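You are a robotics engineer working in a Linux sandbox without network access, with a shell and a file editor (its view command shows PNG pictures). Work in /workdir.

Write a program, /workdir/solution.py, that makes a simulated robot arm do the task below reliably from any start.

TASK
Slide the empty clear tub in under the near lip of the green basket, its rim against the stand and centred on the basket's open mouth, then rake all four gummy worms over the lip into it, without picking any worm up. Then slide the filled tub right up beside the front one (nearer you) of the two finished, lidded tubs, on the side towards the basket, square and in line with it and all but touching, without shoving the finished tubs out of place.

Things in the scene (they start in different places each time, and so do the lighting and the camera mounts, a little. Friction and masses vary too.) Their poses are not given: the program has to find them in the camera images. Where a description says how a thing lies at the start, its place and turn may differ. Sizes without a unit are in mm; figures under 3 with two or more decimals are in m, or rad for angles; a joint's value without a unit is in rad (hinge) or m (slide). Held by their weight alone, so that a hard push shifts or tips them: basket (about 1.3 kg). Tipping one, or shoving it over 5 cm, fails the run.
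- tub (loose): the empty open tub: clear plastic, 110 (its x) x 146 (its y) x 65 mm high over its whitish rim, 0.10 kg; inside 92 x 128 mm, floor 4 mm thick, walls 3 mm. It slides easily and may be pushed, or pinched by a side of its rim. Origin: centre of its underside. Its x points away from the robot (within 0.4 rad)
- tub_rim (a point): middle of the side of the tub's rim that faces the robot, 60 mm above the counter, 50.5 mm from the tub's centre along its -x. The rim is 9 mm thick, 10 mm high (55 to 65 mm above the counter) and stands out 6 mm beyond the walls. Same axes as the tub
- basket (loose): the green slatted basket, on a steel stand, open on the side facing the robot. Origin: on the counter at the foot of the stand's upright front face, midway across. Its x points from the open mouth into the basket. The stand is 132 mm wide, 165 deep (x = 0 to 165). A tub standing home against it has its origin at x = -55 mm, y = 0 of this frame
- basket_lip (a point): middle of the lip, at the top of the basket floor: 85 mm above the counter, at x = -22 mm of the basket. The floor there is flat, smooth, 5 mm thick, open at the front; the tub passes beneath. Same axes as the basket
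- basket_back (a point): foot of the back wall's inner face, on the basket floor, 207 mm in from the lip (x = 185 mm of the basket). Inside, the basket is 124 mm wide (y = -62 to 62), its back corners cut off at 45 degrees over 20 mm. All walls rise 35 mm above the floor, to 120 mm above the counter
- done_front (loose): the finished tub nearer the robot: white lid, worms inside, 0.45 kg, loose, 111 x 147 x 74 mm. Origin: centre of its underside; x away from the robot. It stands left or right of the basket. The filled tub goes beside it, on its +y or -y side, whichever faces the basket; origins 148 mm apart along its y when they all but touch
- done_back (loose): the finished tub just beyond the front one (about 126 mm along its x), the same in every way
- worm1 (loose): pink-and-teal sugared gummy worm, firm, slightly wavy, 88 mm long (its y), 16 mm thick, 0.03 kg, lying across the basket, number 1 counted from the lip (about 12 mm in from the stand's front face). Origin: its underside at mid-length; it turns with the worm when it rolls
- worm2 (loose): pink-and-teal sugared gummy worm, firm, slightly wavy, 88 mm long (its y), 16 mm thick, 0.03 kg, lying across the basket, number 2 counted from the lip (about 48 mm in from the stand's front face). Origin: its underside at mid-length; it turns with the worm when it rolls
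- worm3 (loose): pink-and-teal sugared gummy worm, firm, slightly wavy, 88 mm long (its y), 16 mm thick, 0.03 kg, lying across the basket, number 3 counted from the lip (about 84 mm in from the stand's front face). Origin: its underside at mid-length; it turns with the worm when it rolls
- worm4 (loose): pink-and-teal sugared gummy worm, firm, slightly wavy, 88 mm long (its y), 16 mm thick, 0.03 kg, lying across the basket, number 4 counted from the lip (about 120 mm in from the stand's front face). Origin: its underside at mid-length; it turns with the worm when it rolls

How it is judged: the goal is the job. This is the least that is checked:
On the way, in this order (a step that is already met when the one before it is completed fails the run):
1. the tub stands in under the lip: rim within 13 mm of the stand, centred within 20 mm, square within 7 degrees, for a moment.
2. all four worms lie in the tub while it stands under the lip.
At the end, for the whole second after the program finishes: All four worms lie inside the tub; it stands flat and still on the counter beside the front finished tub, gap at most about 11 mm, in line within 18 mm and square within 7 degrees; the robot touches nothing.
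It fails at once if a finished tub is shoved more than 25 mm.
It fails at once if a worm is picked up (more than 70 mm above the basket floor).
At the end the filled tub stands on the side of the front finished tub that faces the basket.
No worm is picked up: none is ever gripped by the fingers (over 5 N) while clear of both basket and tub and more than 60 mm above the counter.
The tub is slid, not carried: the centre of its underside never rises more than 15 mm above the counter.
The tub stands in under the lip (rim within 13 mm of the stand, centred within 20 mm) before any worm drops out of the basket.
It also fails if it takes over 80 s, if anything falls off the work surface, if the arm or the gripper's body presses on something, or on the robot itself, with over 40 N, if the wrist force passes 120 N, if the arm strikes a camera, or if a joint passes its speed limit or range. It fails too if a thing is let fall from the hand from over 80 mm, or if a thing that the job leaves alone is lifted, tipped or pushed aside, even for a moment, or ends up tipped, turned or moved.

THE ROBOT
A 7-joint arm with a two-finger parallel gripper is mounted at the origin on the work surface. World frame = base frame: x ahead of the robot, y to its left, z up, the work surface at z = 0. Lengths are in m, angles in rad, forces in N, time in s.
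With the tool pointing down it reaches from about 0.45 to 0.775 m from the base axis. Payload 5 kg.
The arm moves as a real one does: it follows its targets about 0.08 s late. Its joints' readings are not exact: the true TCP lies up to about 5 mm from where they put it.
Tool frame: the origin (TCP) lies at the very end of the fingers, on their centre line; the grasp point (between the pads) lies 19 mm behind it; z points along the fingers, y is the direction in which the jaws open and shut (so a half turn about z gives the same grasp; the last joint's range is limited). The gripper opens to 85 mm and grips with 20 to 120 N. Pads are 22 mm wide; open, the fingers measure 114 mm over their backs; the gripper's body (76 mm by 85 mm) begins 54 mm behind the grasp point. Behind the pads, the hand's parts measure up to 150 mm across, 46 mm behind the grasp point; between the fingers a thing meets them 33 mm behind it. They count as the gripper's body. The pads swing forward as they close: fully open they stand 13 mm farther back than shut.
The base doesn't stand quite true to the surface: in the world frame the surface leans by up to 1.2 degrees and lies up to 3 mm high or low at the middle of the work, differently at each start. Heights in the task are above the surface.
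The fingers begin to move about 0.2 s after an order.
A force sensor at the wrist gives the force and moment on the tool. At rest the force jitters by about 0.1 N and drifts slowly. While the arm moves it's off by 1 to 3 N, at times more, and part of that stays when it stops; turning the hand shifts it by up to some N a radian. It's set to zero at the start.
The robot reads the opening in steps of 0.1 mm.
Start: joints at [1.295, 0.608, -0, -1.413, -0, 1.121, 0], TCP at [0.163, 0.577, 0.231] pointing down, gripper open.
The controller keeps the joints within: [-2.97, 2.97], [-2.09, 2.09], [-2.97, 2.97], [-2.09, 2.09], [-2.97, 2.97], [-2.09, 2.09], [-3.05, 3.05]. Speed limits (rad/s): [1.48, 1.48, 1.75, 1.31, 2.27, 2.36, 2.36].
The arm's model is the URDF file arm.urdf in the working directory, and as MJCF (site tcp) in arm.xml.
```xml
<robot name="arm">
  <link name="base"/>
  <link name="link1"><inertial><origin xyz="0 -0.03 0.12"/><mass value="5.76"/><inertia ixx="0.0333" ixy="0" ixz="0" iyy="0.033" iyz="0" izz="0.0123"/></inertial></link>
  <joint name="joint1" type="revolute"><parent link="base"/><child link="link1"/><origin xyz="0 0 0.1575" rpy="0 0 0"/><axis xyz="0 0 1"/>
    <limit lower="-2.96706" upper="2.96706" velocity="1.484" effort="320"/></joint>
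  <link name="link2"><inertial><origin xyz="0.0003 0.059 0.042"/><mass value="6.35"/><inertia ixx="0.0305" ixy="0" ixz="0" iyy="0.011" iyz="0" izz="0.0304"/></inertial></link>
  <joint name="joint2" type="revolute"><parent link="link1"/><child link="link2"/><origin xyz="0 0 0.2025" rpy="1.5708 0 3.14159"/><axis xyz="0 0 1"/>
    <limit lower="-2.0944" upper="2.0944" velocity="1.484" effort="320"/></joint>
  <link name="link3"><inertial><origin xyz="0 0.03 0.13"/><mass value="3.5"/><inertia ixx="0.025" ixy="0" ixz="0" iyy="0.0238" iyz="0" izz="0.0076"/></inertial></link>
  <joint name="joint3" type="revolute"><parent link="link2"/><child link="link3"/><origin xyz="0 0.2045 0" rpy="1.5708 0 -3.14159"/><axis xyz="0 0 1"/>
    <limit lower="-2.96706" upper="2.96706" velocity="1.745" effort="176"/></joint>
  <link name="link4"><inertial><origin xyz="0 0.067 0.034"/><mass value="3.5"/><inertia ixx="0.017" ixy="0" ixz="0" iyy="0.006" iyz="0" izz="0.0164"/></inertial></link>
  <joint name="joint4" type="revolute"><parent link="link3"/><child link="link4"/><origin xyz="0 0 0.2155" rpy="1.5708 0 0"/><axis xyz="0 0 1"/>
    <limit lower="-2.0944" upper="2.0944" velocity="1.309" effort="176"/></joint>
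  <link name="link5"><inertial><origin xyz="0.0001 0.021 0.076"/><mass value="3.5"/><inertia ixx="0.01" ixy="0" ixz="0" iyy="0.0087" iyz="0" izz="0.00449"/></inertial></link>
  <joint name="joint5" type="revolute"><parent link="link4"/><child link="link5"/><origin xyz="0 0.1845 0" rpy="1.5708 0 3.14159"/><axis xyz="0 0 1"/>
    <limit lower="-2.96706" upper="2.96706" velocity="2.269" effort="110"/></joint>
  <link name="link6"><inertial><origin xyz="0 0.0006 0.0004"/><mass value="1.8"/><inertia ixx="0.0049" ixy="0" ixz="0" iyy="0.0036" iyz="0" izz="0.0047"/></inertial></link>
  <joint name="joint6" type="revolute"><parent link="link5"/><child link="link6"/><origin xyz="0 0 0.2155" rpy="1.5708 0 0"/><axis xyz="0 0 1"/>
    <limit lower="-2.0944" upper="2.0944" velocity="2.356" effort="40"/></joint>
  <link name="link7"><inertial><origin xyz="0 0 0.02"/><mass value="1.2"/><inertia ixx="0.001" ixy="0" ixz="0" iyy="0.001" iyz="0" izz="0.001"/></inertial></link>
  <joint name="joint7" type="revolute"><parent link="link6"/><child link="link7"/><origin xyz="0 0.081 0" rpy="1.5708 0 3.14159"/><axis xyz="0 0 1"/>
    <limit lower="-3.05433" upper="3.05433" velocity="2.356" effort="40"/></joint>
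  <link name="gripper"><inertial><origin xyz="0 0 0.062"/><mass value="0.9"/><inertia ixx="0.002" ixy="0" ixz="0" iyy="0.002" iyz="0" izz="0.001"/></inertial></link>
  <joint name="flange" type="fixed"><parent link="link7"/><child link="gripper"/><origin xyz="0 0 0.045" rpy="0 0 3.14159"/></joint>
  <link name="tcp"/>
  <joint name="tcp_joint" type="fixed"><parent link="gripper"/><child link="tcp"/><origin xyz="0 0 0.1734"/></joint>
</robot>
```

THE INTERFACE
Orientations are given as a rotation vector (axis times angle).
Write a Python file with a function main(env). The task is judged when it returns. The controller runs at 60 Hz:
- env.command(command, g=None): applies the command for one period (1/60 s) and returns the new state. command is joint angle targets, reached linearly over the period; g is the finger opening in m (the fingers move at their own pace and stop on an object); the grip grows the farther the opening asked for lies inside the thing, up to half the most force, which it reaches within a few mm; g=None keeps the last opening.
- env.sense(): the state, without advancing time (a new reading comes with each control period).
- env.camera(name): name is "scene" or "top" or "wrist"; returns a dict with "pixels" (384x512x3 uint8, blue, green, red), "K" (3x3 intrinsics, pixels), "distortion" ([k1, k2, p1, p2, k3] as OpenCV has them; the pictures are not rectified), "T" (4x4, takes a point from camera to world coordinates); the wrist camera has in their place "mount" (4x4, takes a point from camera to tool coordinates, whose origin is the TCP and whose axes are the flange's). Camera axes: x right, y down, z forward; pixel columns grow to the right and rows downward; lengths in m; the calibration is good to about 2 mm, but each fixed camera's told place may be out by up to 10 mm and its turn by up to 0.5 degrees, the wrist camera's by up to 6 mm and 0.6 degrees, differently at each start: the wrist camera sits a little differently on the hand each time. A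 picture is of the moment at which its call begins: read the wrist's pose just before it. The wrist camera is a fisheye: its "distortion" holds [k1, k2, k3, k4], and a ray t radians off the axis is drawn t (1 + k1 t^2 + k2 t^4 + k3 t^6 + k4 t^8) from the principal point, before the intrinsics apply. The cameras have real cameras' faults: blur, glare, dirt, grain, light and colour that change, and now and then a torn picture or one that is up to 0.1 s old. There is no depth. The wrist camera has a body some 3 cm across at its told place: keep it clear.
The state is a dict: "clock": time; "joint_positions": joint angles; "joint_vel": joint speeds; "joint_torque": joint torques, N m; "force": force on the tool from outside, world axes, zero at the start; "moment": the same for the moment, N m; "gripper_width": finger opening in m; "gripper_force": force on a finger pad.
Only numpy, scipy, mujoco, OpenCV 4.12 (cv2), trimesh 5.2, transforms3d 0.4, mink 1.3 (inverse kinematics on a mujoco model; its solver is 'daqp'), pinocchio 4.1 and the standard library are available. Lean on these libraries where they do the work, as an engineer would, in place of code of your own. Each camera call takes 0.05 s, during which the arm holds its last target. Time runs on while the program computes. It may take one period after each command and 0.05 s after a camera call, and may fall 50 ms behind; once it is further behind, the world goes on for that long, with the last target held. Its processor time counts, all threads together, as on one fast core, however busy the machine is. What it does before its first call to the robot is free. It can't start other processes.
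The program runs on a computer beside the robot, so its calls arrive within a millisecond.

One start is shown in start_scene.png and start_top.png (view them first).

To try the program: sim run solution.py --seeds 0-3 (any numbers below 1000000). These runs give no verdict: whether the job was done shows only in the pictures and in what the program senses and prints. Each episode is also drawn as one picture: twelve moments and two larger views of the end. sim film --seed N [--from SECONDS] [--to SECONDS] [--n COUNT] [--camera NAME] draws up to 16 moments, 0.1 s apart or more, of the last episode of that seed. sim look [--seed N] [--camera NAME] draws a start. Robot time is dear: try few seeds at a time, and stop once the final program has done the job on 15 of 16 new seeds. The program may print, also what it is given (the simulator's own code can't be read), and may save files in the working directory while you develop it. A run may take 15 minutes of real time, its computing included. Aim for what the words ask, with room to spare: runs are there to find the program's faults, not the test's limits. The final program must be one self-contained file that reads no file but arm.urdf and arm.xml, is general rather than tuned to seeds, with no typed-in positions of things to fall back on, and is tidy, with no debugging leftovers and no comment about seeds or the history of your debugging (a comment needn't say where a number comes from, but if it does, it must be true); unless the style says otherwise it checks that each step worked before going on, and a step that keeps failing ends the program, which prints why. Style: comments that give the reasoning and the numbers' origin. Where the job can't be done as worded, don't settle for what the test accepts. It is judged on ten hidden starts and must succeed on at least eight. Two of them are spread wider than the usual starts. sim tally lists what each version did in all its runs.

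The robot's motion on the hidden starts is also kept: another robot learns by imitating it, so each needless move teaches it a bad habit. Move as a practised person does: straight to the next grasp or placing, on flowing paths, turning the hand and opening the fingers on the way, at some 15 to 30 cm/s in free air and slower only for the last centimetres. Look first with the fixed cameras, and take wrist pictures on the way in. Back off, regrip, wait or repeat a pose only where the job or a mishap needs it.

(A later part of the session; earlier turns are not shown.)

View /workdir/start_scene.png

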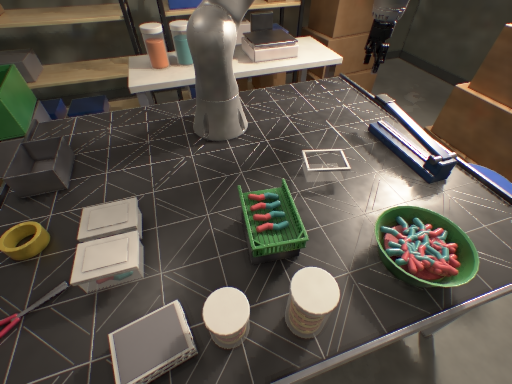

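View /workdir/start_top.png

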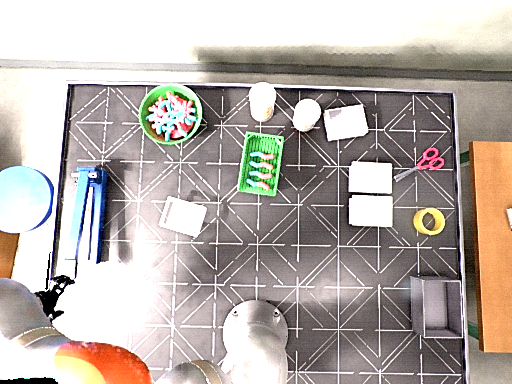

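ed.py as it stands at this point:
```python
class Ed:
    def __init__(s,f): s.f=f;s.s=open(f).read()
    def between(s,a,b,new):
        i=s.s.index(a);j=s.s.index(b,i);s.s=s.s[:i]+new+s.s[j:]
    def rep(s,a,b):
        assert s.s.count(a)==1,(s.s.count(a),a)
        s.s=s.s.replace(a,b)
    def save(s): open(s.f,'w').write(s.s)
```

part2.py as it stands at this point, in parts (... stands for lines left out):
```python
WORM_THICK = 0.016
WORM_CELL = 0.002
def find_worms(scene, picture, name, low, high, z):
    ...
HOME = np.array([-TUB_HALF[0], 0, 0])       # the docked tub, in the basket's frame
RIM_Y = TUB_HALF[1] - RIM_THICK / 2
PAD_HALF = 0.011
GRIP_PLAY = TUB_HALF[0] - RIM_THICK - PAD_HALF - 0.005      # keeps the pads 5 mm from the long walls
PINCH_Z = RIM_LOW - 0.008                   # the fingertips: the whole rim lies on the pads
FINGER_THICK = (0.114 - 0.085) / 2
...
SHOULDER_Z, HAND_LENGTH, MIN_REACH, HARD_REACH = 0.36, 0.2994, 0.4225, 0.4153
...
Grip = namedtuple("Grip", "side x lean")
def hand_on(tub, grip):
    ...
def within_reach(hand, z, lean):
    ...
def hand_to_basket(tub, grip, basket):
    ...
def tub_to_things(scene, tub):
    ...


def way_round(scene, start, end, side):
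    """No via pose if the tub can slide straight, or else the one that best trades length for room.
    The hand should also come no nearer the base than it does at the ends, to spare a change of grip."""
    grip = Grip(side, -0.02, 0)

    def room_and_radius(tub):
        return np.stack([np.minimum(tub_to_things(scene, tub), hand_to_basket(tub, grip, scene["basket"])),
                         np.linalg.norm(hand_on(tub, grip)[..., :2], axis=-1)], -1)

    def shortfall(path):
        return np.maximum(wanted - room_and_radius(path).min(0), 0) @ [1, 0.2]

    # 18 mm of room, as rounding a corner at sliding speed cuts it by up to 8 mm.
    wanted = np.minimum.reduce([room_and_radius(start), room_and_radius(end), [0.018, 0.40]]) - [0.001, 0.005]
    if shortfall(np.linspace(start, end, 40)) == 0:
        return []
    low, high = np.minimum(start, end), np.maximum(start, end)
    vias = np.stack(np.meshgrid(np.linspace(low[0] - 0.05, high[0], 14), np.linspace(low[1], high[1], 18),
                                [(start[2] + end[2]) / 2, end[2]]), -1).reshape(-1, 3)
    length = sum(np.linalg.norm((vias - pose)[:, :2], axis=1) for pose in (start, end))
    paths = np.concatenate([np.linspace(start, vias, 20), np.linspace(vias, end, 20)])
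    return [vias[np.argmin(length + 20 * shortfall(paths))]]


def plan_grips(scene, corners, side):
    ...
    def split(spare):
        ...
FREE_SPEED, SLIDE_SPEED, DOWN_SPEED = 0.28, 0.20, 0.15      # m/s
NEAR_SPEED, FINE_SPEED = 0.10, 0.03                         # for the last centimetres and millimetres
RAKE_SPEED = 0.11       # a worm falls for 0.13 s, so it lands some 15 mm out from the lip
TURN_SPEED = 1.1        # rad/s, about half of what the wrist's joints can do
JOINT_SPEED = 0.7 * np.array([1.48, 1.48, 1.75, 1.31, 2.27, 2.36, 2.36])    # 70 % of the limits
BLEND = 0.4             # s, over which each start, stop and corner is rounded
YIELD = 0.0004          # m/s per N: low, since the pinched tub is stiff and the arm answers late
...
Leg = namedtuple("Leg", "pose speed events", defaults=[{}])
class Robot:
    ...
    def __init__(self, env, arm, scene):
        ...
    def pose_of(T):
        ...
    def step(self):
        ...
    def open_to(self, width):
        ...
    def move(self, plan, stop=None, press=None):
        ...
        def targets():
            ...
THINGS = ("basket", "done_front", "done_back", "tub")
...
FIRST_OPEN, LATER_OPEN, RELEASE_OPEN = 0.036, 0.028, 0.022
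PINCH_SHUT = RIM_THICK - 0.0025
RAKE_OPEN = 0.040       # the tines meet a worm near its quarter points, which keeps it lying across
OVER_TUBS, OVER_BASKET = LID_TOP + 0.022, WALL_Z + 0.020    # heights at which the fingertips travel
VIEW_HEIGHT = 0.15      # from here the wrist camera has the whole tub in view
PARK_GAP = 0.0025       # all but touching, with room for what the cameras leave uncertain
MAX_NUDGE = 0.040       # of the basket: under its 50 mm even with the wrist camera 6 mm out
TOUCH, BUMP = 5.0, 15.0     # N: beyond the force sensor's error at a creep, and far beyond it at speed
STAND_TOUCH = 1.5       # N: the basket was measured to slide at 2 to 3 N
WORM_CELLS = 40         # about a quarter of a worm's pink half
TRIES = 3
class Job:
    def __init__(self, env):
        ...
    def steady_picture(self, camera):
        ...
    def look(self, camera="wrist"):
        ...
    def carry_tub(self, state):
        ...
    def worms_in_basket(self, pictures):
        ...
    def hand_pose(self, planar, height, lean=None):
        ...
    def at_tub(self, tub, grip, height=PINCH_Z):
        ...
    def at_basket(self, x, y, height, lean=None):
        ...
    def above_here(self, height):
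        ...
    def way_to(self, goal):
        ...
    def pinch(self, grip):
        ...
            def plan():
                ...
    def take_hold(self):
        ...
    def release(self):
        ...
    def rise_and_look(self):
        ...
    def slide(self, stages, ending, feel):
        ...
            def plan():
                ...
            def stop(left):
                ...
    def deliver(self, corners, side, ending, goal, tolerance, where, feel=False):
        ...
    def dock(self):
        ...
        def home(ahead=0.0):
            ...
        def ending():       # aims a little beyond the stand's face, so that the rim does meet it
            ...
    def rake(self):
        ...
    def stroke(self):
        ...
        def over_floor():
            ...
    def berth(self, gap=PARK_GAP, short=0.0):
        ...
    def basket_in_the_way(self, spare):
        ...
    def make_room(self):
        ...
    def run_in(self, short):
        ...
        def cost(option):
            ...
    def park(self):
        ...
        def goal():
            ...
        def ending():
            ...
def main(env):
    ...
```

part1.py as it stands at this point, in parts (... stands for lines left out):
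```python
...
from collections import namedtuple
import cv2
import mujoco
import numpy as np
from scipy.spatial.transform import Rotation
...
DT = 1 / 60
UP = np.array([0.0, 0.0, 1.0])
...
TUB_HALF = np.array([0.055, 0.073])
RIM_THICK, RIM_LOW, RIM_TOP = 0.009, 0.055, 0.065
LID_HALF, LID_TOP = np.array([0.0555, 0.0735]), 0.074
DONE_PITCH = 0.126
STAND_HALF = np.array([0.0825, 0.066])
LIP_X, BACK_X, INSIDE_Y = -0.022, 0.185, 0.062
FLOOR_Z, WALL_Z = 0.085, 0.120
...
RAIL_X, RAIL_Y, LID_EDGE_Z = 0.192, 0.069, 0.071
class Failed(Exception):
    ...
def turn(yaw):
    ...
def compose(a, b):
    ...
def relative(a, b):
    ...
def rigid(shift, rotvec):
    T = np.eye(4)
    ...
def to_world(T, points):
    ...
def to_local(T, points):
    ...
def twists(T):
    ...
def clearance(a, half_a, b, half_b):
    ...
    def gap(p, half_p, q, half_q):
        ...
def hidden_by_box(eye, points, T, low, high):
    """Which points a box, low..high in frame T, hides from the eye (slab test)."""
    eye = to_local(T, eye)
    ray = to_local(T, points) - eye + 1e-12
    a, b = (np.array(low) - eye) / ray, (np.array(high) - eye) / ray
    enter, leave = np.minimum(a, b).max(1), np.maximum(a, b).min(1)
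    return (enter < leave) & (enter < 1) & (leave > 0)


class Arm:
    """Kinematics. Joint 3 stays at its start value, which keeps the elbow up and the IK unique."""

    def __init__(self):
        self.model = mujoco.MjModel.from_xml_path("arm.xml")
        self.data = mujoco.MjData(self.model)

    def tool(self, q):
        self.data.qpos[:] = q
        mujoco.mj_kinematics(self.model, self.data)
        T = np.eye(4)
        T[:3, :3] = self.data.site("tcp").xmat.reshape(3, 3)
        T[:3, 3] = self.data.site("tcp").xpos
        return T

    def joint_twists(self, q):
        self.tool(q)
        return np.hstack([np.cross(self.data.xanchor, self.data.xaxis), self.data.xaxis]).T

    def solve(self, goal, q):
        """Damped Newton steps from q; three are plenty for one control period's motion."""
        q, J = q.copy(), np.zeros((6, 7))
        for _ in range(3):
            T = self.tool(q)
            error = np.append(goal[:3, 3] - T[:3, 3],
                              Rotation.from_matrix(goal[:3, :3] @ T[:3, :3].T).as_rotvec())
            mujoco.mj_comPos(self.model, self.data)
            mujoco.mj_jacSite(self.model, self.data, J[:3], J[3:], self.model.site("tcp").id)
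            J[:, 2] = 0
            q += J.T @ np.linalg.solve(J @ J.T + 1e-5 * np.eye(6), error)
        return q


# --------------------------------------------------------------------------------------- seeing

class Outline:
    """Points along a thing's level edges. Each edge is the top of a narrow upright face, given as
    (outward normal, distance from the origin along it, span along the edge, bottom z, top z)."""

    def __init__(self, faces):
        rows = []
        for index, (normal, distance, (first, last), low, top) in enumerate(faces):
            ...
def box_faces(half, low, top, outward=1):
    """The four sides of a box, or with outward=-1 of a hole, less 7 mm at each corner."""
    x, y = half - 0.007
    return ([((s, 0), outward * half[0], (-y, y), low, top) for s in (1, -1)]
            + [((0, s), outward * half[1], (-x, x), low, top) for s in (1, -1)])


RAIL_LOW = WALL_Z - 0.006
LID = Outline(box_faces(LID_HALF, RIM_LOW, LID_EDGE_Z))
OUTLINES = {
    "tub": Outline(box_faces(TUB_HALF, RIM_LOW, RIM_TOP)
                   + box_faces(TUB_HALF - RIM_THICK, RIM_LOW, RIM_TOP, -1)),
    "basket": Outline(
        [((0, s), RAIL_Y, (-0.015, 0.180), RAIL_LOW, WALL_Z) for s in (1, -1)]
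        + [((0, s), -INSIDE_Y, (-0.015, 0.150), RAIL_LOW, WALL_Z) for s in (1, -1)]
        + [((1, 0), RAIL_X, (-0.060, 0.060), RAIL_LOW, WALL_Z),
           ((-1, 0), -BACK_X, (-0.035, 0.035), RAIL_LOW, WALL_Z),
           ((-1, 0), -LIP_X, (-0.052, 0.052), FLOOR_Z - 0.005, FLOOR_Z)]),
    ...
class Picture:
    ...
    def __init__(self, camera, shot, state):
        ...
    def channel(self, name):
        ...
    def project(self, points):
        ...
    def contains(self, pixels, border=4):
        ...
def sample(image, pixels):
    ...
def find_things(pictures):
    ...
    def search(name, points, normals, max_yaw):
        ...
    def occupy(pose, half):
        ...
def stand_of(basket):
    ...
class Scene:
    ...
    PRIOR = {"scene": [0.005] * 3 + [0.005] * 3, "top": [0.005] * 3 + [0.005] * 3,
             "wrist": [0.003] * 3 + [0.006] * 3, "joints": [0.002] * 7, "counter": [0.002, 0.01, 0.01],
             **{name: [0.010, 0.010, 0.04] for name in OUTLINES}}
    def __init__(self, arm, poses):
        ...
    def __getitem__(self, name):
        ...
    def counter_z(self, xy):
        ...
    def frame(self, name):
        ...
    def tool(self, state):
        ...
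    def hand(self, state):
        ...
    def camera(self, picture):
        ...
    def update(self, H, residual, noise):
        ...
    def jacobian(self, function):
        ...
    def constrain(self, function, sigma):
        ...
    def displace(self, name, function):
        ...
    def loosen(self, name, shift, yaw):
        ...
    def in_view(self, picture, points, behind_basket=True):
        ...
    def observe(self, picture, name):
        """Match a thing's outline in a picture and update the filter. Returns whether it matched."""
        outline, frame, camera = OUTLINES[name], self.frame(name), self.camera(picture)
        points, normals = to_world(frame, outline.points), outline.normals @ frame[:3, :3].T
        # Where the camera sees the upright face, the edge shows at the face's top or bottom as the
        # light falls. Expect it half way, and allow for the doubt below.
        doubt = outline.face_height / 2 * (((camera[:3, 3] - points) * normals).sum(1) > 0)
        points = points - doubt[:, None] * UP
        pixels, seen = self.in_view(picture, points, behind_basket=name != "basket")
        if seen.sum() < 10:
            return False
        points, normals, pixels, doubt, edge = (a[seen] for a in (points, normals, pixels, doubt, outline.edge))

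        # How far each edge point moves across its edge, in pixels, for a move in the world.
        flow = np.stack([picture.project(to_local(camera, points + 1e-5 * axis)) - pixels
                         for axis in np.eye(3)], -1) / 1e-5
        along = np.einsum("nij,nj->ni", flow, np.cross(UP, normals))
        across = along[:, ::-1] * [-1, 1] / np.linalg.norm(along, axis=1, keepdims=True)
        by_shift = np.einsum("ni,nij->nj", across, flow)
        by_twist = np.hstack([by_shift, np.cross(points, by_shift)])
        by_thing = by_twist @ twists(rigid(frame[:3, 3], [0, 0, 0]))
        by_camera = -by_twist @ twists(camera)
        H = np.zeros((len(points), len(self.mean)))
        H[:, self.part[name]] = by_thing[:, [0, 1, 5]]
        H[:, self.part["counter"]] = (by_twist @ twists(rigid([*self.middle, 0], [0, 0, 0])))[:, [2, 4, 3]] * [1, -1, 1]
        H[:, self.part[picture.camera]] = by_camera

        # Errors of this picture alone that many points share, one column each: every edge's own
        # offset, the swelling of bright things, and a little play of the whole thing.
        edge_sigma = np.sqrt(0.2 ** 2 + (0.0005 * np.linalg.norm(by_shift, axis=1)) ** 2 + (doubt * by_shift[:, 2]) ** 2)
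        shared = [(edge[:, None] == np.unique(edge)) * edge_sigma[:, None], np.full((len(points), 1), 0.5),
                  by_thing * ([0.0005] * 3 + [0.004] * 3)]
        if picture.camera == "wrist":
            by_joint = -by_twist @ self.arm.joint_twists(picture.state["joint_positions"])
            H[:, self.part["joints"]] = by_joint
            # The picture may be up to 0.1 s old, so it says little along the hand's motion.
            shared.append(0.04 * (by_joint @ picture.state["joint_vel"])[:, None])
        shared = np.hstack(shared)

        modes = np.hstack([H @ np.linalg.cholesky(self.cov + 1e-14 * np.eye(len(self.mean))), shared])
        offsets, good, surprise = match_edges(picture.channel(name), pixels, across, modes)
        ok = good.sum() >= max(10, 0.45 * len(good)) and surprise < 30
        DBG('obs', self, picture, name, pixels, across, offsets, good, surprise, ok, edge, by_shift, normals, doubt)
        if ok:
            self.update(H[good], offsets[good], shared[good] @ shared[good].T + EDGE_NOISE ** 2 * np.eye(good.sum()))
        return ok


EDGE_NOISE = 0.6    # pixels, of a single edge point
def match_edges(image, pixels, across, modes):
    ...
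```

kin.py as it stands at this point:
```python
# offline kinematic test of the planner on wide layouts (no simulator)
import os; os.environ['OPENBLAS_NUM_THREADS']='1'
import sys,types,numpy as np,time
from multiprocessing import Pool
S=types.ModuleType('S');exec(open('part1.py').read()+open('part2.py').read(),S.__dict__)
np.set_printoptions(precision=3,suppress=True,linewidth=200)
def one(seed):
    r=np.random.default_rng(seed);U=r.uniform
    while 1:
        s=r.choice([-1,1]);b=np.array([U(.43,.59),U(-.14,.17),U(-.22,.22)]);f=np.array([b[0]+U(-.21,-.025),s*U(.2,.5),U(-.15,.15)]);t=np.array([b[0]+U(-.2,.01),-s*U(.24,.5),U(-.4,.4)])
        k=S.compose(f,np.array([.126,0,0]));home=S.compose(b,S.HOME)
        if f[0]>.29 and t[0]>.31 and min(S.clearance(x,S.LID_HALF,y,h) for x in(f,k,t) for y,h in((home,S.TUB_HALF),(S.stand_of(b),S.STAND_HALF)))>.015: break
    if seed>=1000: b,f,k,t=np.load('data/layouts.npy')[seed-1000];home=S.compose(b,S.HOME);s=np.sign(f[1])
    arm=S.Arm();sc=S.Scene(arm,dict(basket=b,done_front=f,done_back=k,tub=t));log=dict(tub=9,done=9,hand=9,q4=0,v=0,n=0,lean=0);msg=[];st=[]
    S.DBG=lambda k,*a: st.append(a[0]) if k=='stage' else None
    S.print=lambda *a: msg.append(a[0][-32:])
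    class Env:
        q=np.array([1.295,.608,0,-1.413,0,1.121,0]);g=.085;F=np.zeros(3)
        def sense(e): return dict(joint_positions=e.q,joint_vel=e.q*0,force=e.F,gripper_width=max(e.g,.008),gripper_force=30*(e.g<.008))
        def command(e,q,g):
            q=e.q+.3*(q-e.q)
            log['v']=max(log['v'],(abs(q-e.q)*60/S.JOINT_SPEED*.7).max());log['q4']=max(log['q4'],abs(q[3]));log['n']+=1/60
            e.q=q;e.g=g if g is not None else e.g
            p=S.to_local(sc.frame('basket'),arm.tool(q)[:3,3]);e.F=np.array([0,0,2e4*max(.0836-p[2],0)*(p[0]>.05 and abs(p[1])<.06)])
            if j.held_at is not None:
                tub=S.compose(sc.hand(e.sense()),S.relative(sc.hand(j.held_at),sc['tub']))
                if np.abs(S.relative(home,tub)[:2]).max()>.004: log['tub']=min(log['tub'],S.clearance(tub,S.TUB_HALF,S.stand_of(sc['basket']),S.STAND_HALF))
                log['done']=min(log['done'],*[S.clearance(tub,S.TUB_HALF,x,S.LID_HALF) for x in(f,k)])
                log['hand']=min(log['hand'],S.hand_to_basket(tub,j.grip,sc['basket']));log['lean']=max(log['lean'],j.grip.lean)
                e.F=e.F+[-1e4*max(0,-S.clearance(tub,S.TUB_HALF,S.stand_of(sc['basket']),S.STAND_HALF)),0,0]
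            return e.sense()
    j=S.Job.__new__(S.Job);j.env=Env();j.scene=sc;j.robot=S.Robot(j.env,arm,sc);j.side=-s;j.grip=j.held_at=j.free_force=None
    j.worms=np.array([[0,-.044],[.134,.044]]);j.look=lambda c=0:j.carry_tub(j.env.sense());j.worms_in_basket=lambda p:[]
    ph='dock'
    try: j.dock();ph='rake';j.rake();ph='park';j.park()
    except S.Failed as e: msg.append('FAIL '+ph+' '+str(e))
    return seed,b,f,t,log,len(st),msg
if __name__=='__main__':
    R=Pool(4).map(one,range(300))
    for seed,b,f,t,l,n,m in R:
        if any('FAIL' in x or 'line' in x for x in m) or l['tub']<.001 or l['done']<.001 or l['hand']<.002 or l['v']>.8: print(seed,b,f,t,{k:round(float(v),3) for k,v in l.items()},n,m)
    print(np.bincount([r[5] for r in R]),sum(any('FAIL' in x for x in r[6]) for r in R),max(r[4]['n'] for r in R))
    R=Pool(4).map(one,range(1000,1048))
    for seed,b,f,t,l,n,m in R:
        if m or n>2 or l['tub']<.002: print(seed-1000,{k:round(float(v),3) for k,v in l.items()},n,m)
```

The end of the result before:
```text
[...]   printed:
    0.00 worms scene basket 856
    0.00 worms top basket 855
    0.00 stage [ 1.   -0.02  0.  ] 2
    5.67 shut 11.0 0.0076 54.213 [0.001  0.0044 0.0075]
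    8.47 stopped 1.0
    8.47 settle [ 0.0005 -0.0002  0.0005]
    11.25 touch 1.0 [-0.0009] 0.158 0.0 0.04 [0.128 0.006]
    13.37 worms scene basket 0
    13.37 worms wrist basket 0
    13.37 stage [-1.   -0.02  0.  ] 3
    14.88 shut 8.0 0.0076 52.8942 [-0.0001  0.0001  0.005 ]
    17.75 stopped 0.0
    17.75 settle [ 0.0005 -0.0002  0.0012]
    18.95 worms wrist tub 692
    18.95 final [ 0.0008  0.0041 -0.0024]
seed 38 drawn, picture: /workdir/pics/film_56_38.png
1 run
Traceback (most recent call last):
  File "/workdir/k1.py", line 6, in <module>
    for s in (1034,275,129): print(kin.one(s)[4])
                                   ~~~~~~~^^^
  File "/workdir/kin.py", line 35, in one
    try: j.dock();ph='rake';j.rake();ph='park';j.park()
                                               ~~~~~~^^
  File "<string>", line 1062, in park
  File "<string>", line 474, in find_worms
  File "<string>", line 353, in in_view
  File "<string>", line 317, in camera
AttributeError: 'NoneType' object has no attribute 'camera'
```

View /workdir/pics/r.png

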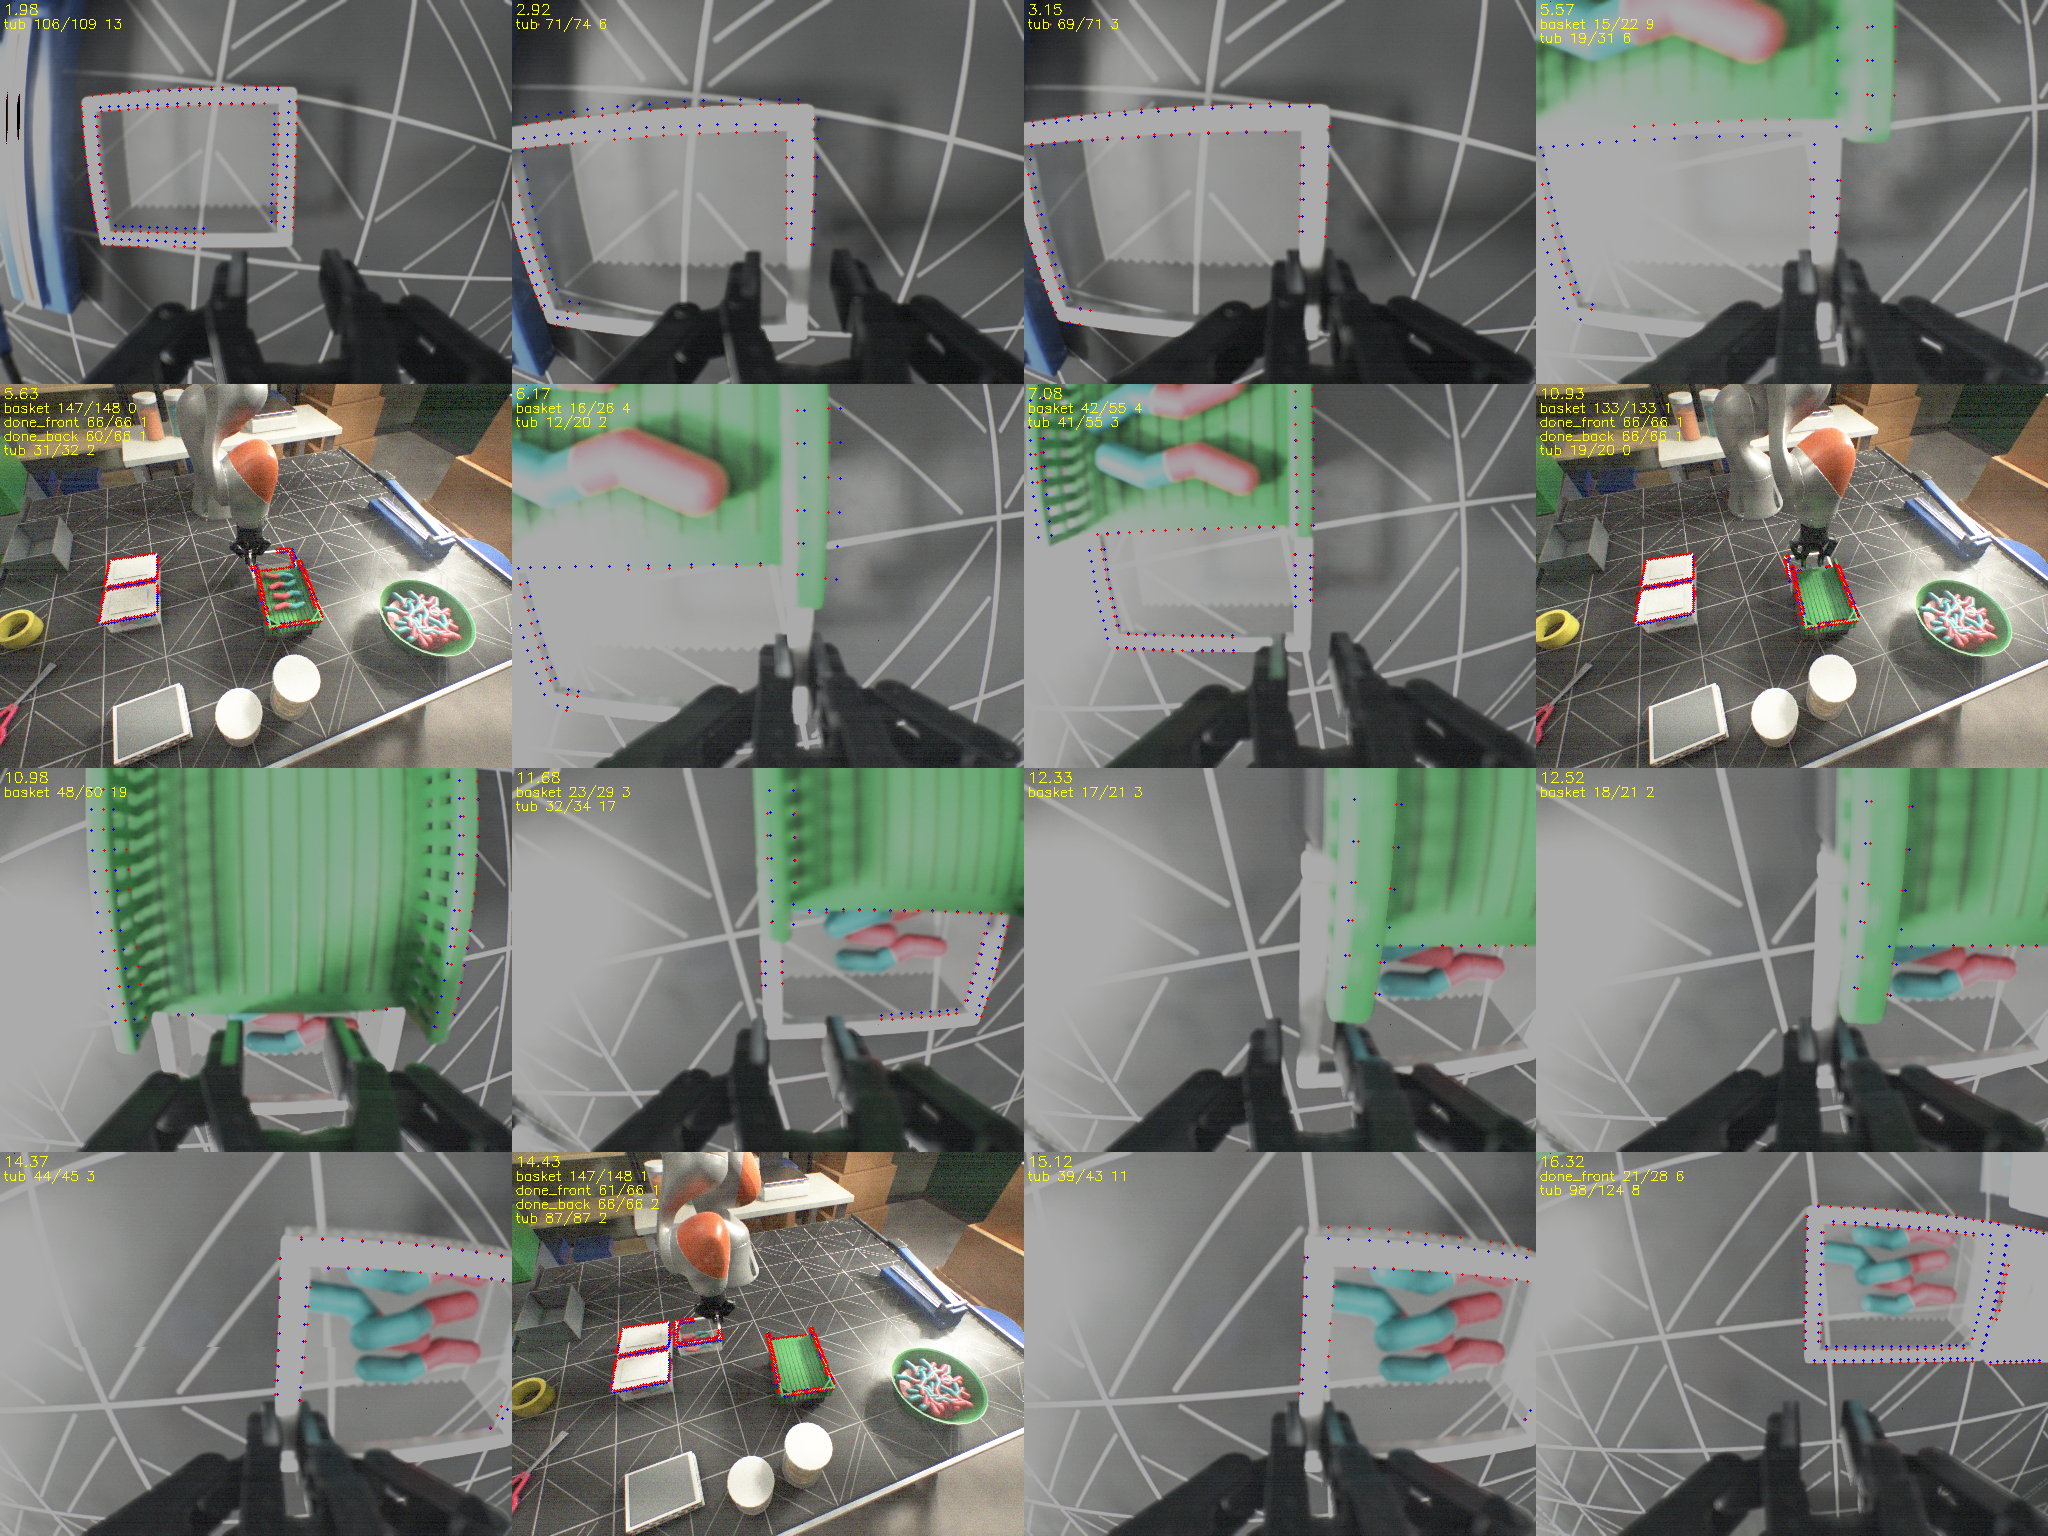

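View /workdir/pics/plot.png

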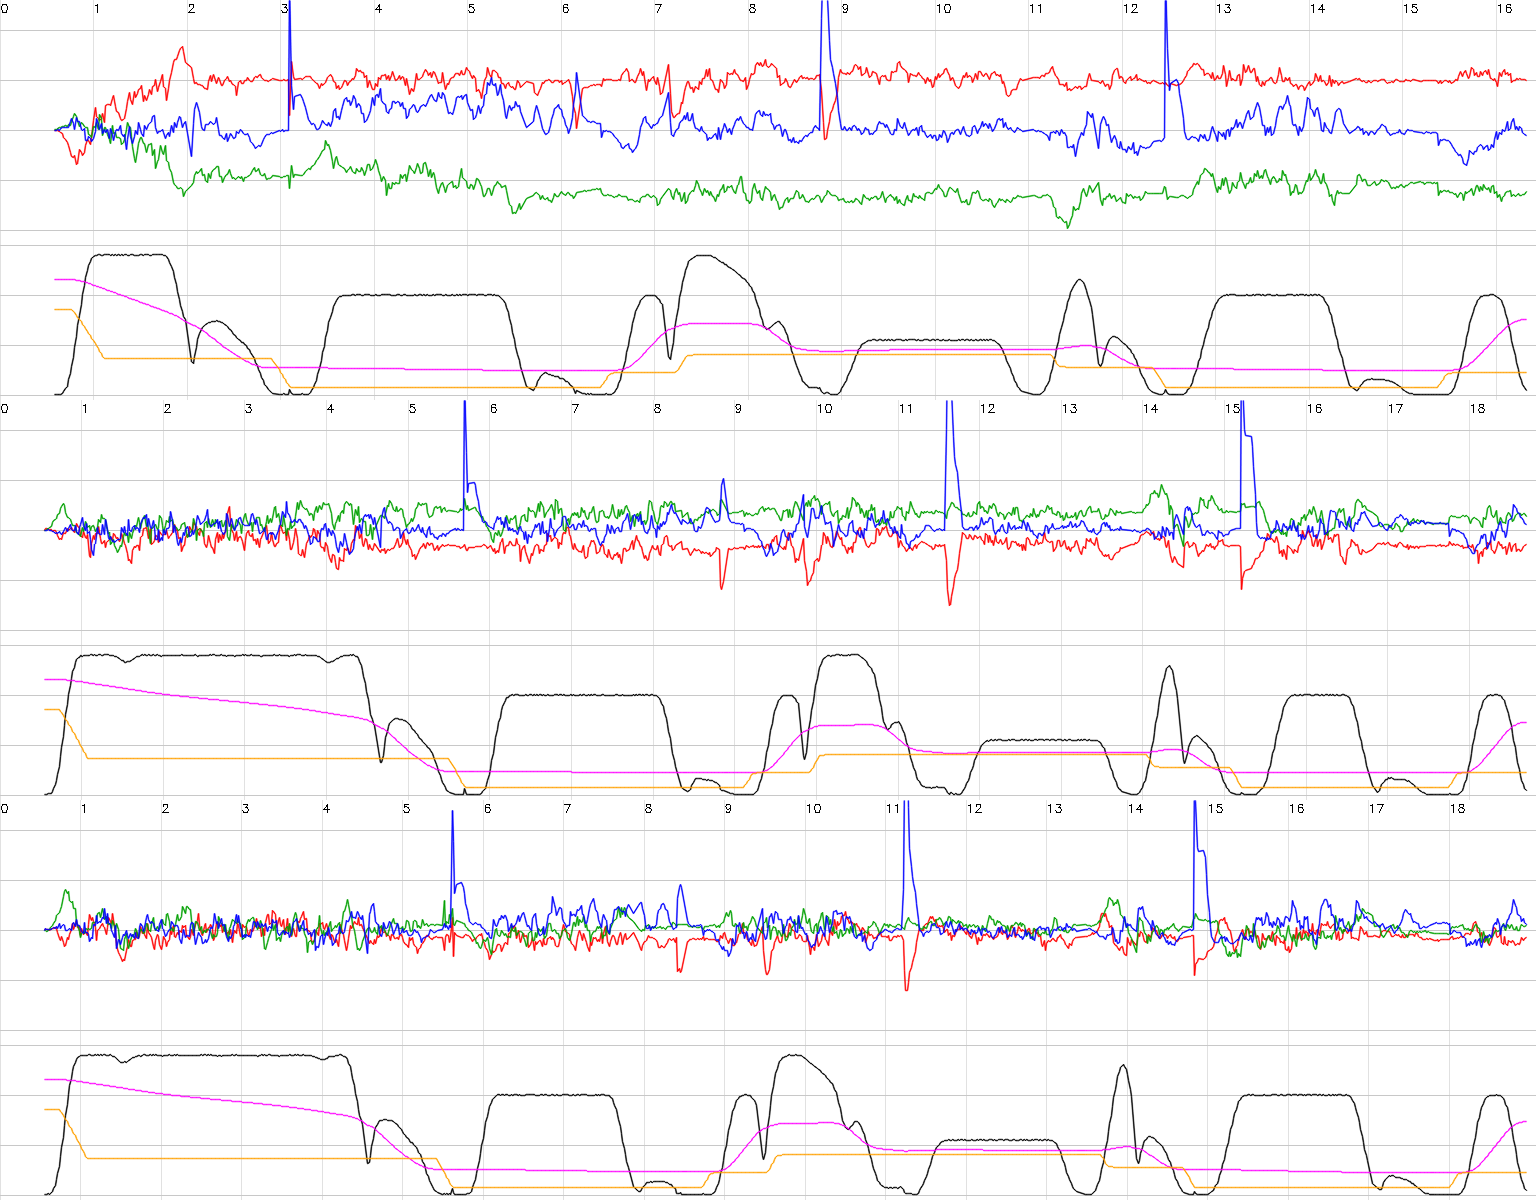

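```bash
cd /workdir; python - <<'E'
from ed import Ed
e=Ed('part2.py')
e.between("    def room_and_radius","    if shortfall(np",'''    def margins(tub):
        return np.stack([tub_to_things(scene, tub), hand_to_basket(tub, grip, scene["basket"]),
                         np.linalg.norm(hand_on(tub, grip)[..., :2], axis=-1)], -1)

    def shortfall(path):
        return np.maximum(wanted - margins(path).min(0), 0) @ [1, 1, 0.2]

    # 18 mm of room, as rounding a corner at sliding speed cuts it by up to 8 mm.
    wanted = np.minimum.reduce([margins(start), margins(end), [0.018, 0.018, 0.40]]) - [0.001, 0.001, 0.005]
''')
e.save()
e=Ed('part1.py')
e.rep('''bottom z, top z)."""

    def __init__(self, faces):
        rows = []''','''bottom z, top z).
    slop is how far from its place an edge tends to show."""

    def __init__(self, faces, slop=0.0005):
        self.slop, rows = slop, []''')
e.rep("FLOOR_Z - 0.005, FLOOR_Z)]),","FLOOR_Z - 0.005, FLOOR_Z)],\n        slop=0.0012),       # highlights eat into the rounded rails' green")
e.rep('''        edge_sigma = np.sqrt(0.2 ** 2 + (0.0005 * np.linalg.norm(by_shift, axis=1)) ** 2 + (doubt * by_shift[:, 2]) ** 2)''','''        edge_sigma = np.sqrt(0.2 ** 2 + outline.slop ** 2 * (by_shift ** 2).sum(1) + (doubt * by_shift[:, 2]) ** 2)''')
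e.save()
e=Ed('kin.py');e.rep("def one(seed):","S.find_worms=lambda *a:[0]*99\ndef one(seed):");e.save()
E
python kin.py | cut -c1-230; python an.py 11
```

View /workdir/pics/r.png

```text
60 [ 0.434 -0.123  0.216] [ 0.384 -0.365  0.14 ] [ 0.443  0.342 -0.144] {'tub': 0.004, 'done': 0.003, 'hand': 0.0, 'q4': 2.061, 'v': 0.534, 'n': 19.583, 'lean': 0.32} 7 []
257 [0.565 0.031 0.193] [0.531 0.303 0.148] [ 0.5   -0.489 -0.363] {'tub': 0.002, 'done': 0.003, 'hand': 0.012, 'q4': 1.962, 'v': 0.708, 'n': 18.867, 'lean': 0.0} 2 [' place; easing it back by 40 mm.', 'keeps the tub 26 mm out of 
263 [ 0.449 -0.116  0.04 ] [ 0.299  0.247 -0.029] [ 0.336 -0.476 -0.112] {'tub': 0.004, 'done': 0.213, 'hand': 0.005, 'q4': 2.053, 'v': 0.523, 'n': 12.35, 'lean': 0.25} 1 ["FAIL park the tub's path lies too close to the base for t
289 [ 0.443  0.069 -0.185] [0.415 0.482 0.075] [ 0.411 -0.478 -0.108] {'tub': 0.004, 'done': 0.003, 'hand': 0.002, 'q4': 2.061, 'v': 0.611, 'n': 20.883, 'lean': 0.31} 5 []
[  0   1 229  51   7   6   2   2   1   1] 1 21.633333333333386
2 {'tub': 0.002, 'done': 0.003, 'hand': 0.012, 'q4': 2.052, 'v': 0.706, 'n': 15.767, 'lean': 0.01} 2 [' place; easing it back by 40 mm.']
22 {'tub': 0.004, 'done': 0.003, 'hand': 0.004, 'q4': 2.056, 'v': 0.503, 'n': 18.783, 'lean': 0.32} 4 []
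25 {'tub': 0.004, 'done': 0.003, 'hand': 0.004, 'q4': 2.056, 'v': 0.554, 'n': 15.75, 'lean': 0.27} 3 []
30 {'tub': 0.004, 'done': 0.003, 'hand': 0.01, 'q4': 2.058, 'v': 0.602, 'n': 17.717, 'lean': 0.11} 2 [' place; easing it back by 20 mm.']
37 {'tub': 0.004, 'done': 0.003, 'hand': 0.004, 'q4': 2.061, 'v': 0.524, 'n': 15.85, 'lean': 0.26} 3 []
41 {'tub': 0.004, 'done': 0.003, 'hand': 0.004, 'q4': 2.057, 'v': 0.703, 'n': 17.483, 'lean': 0.26} 3 []
42 {'tub': 0.004, 'done': 0.003, 'hand': 0.003, 'q4': 2.058, 'v': 0.706, 'n': 16.333, 'lean': 0.27} 3 []
```

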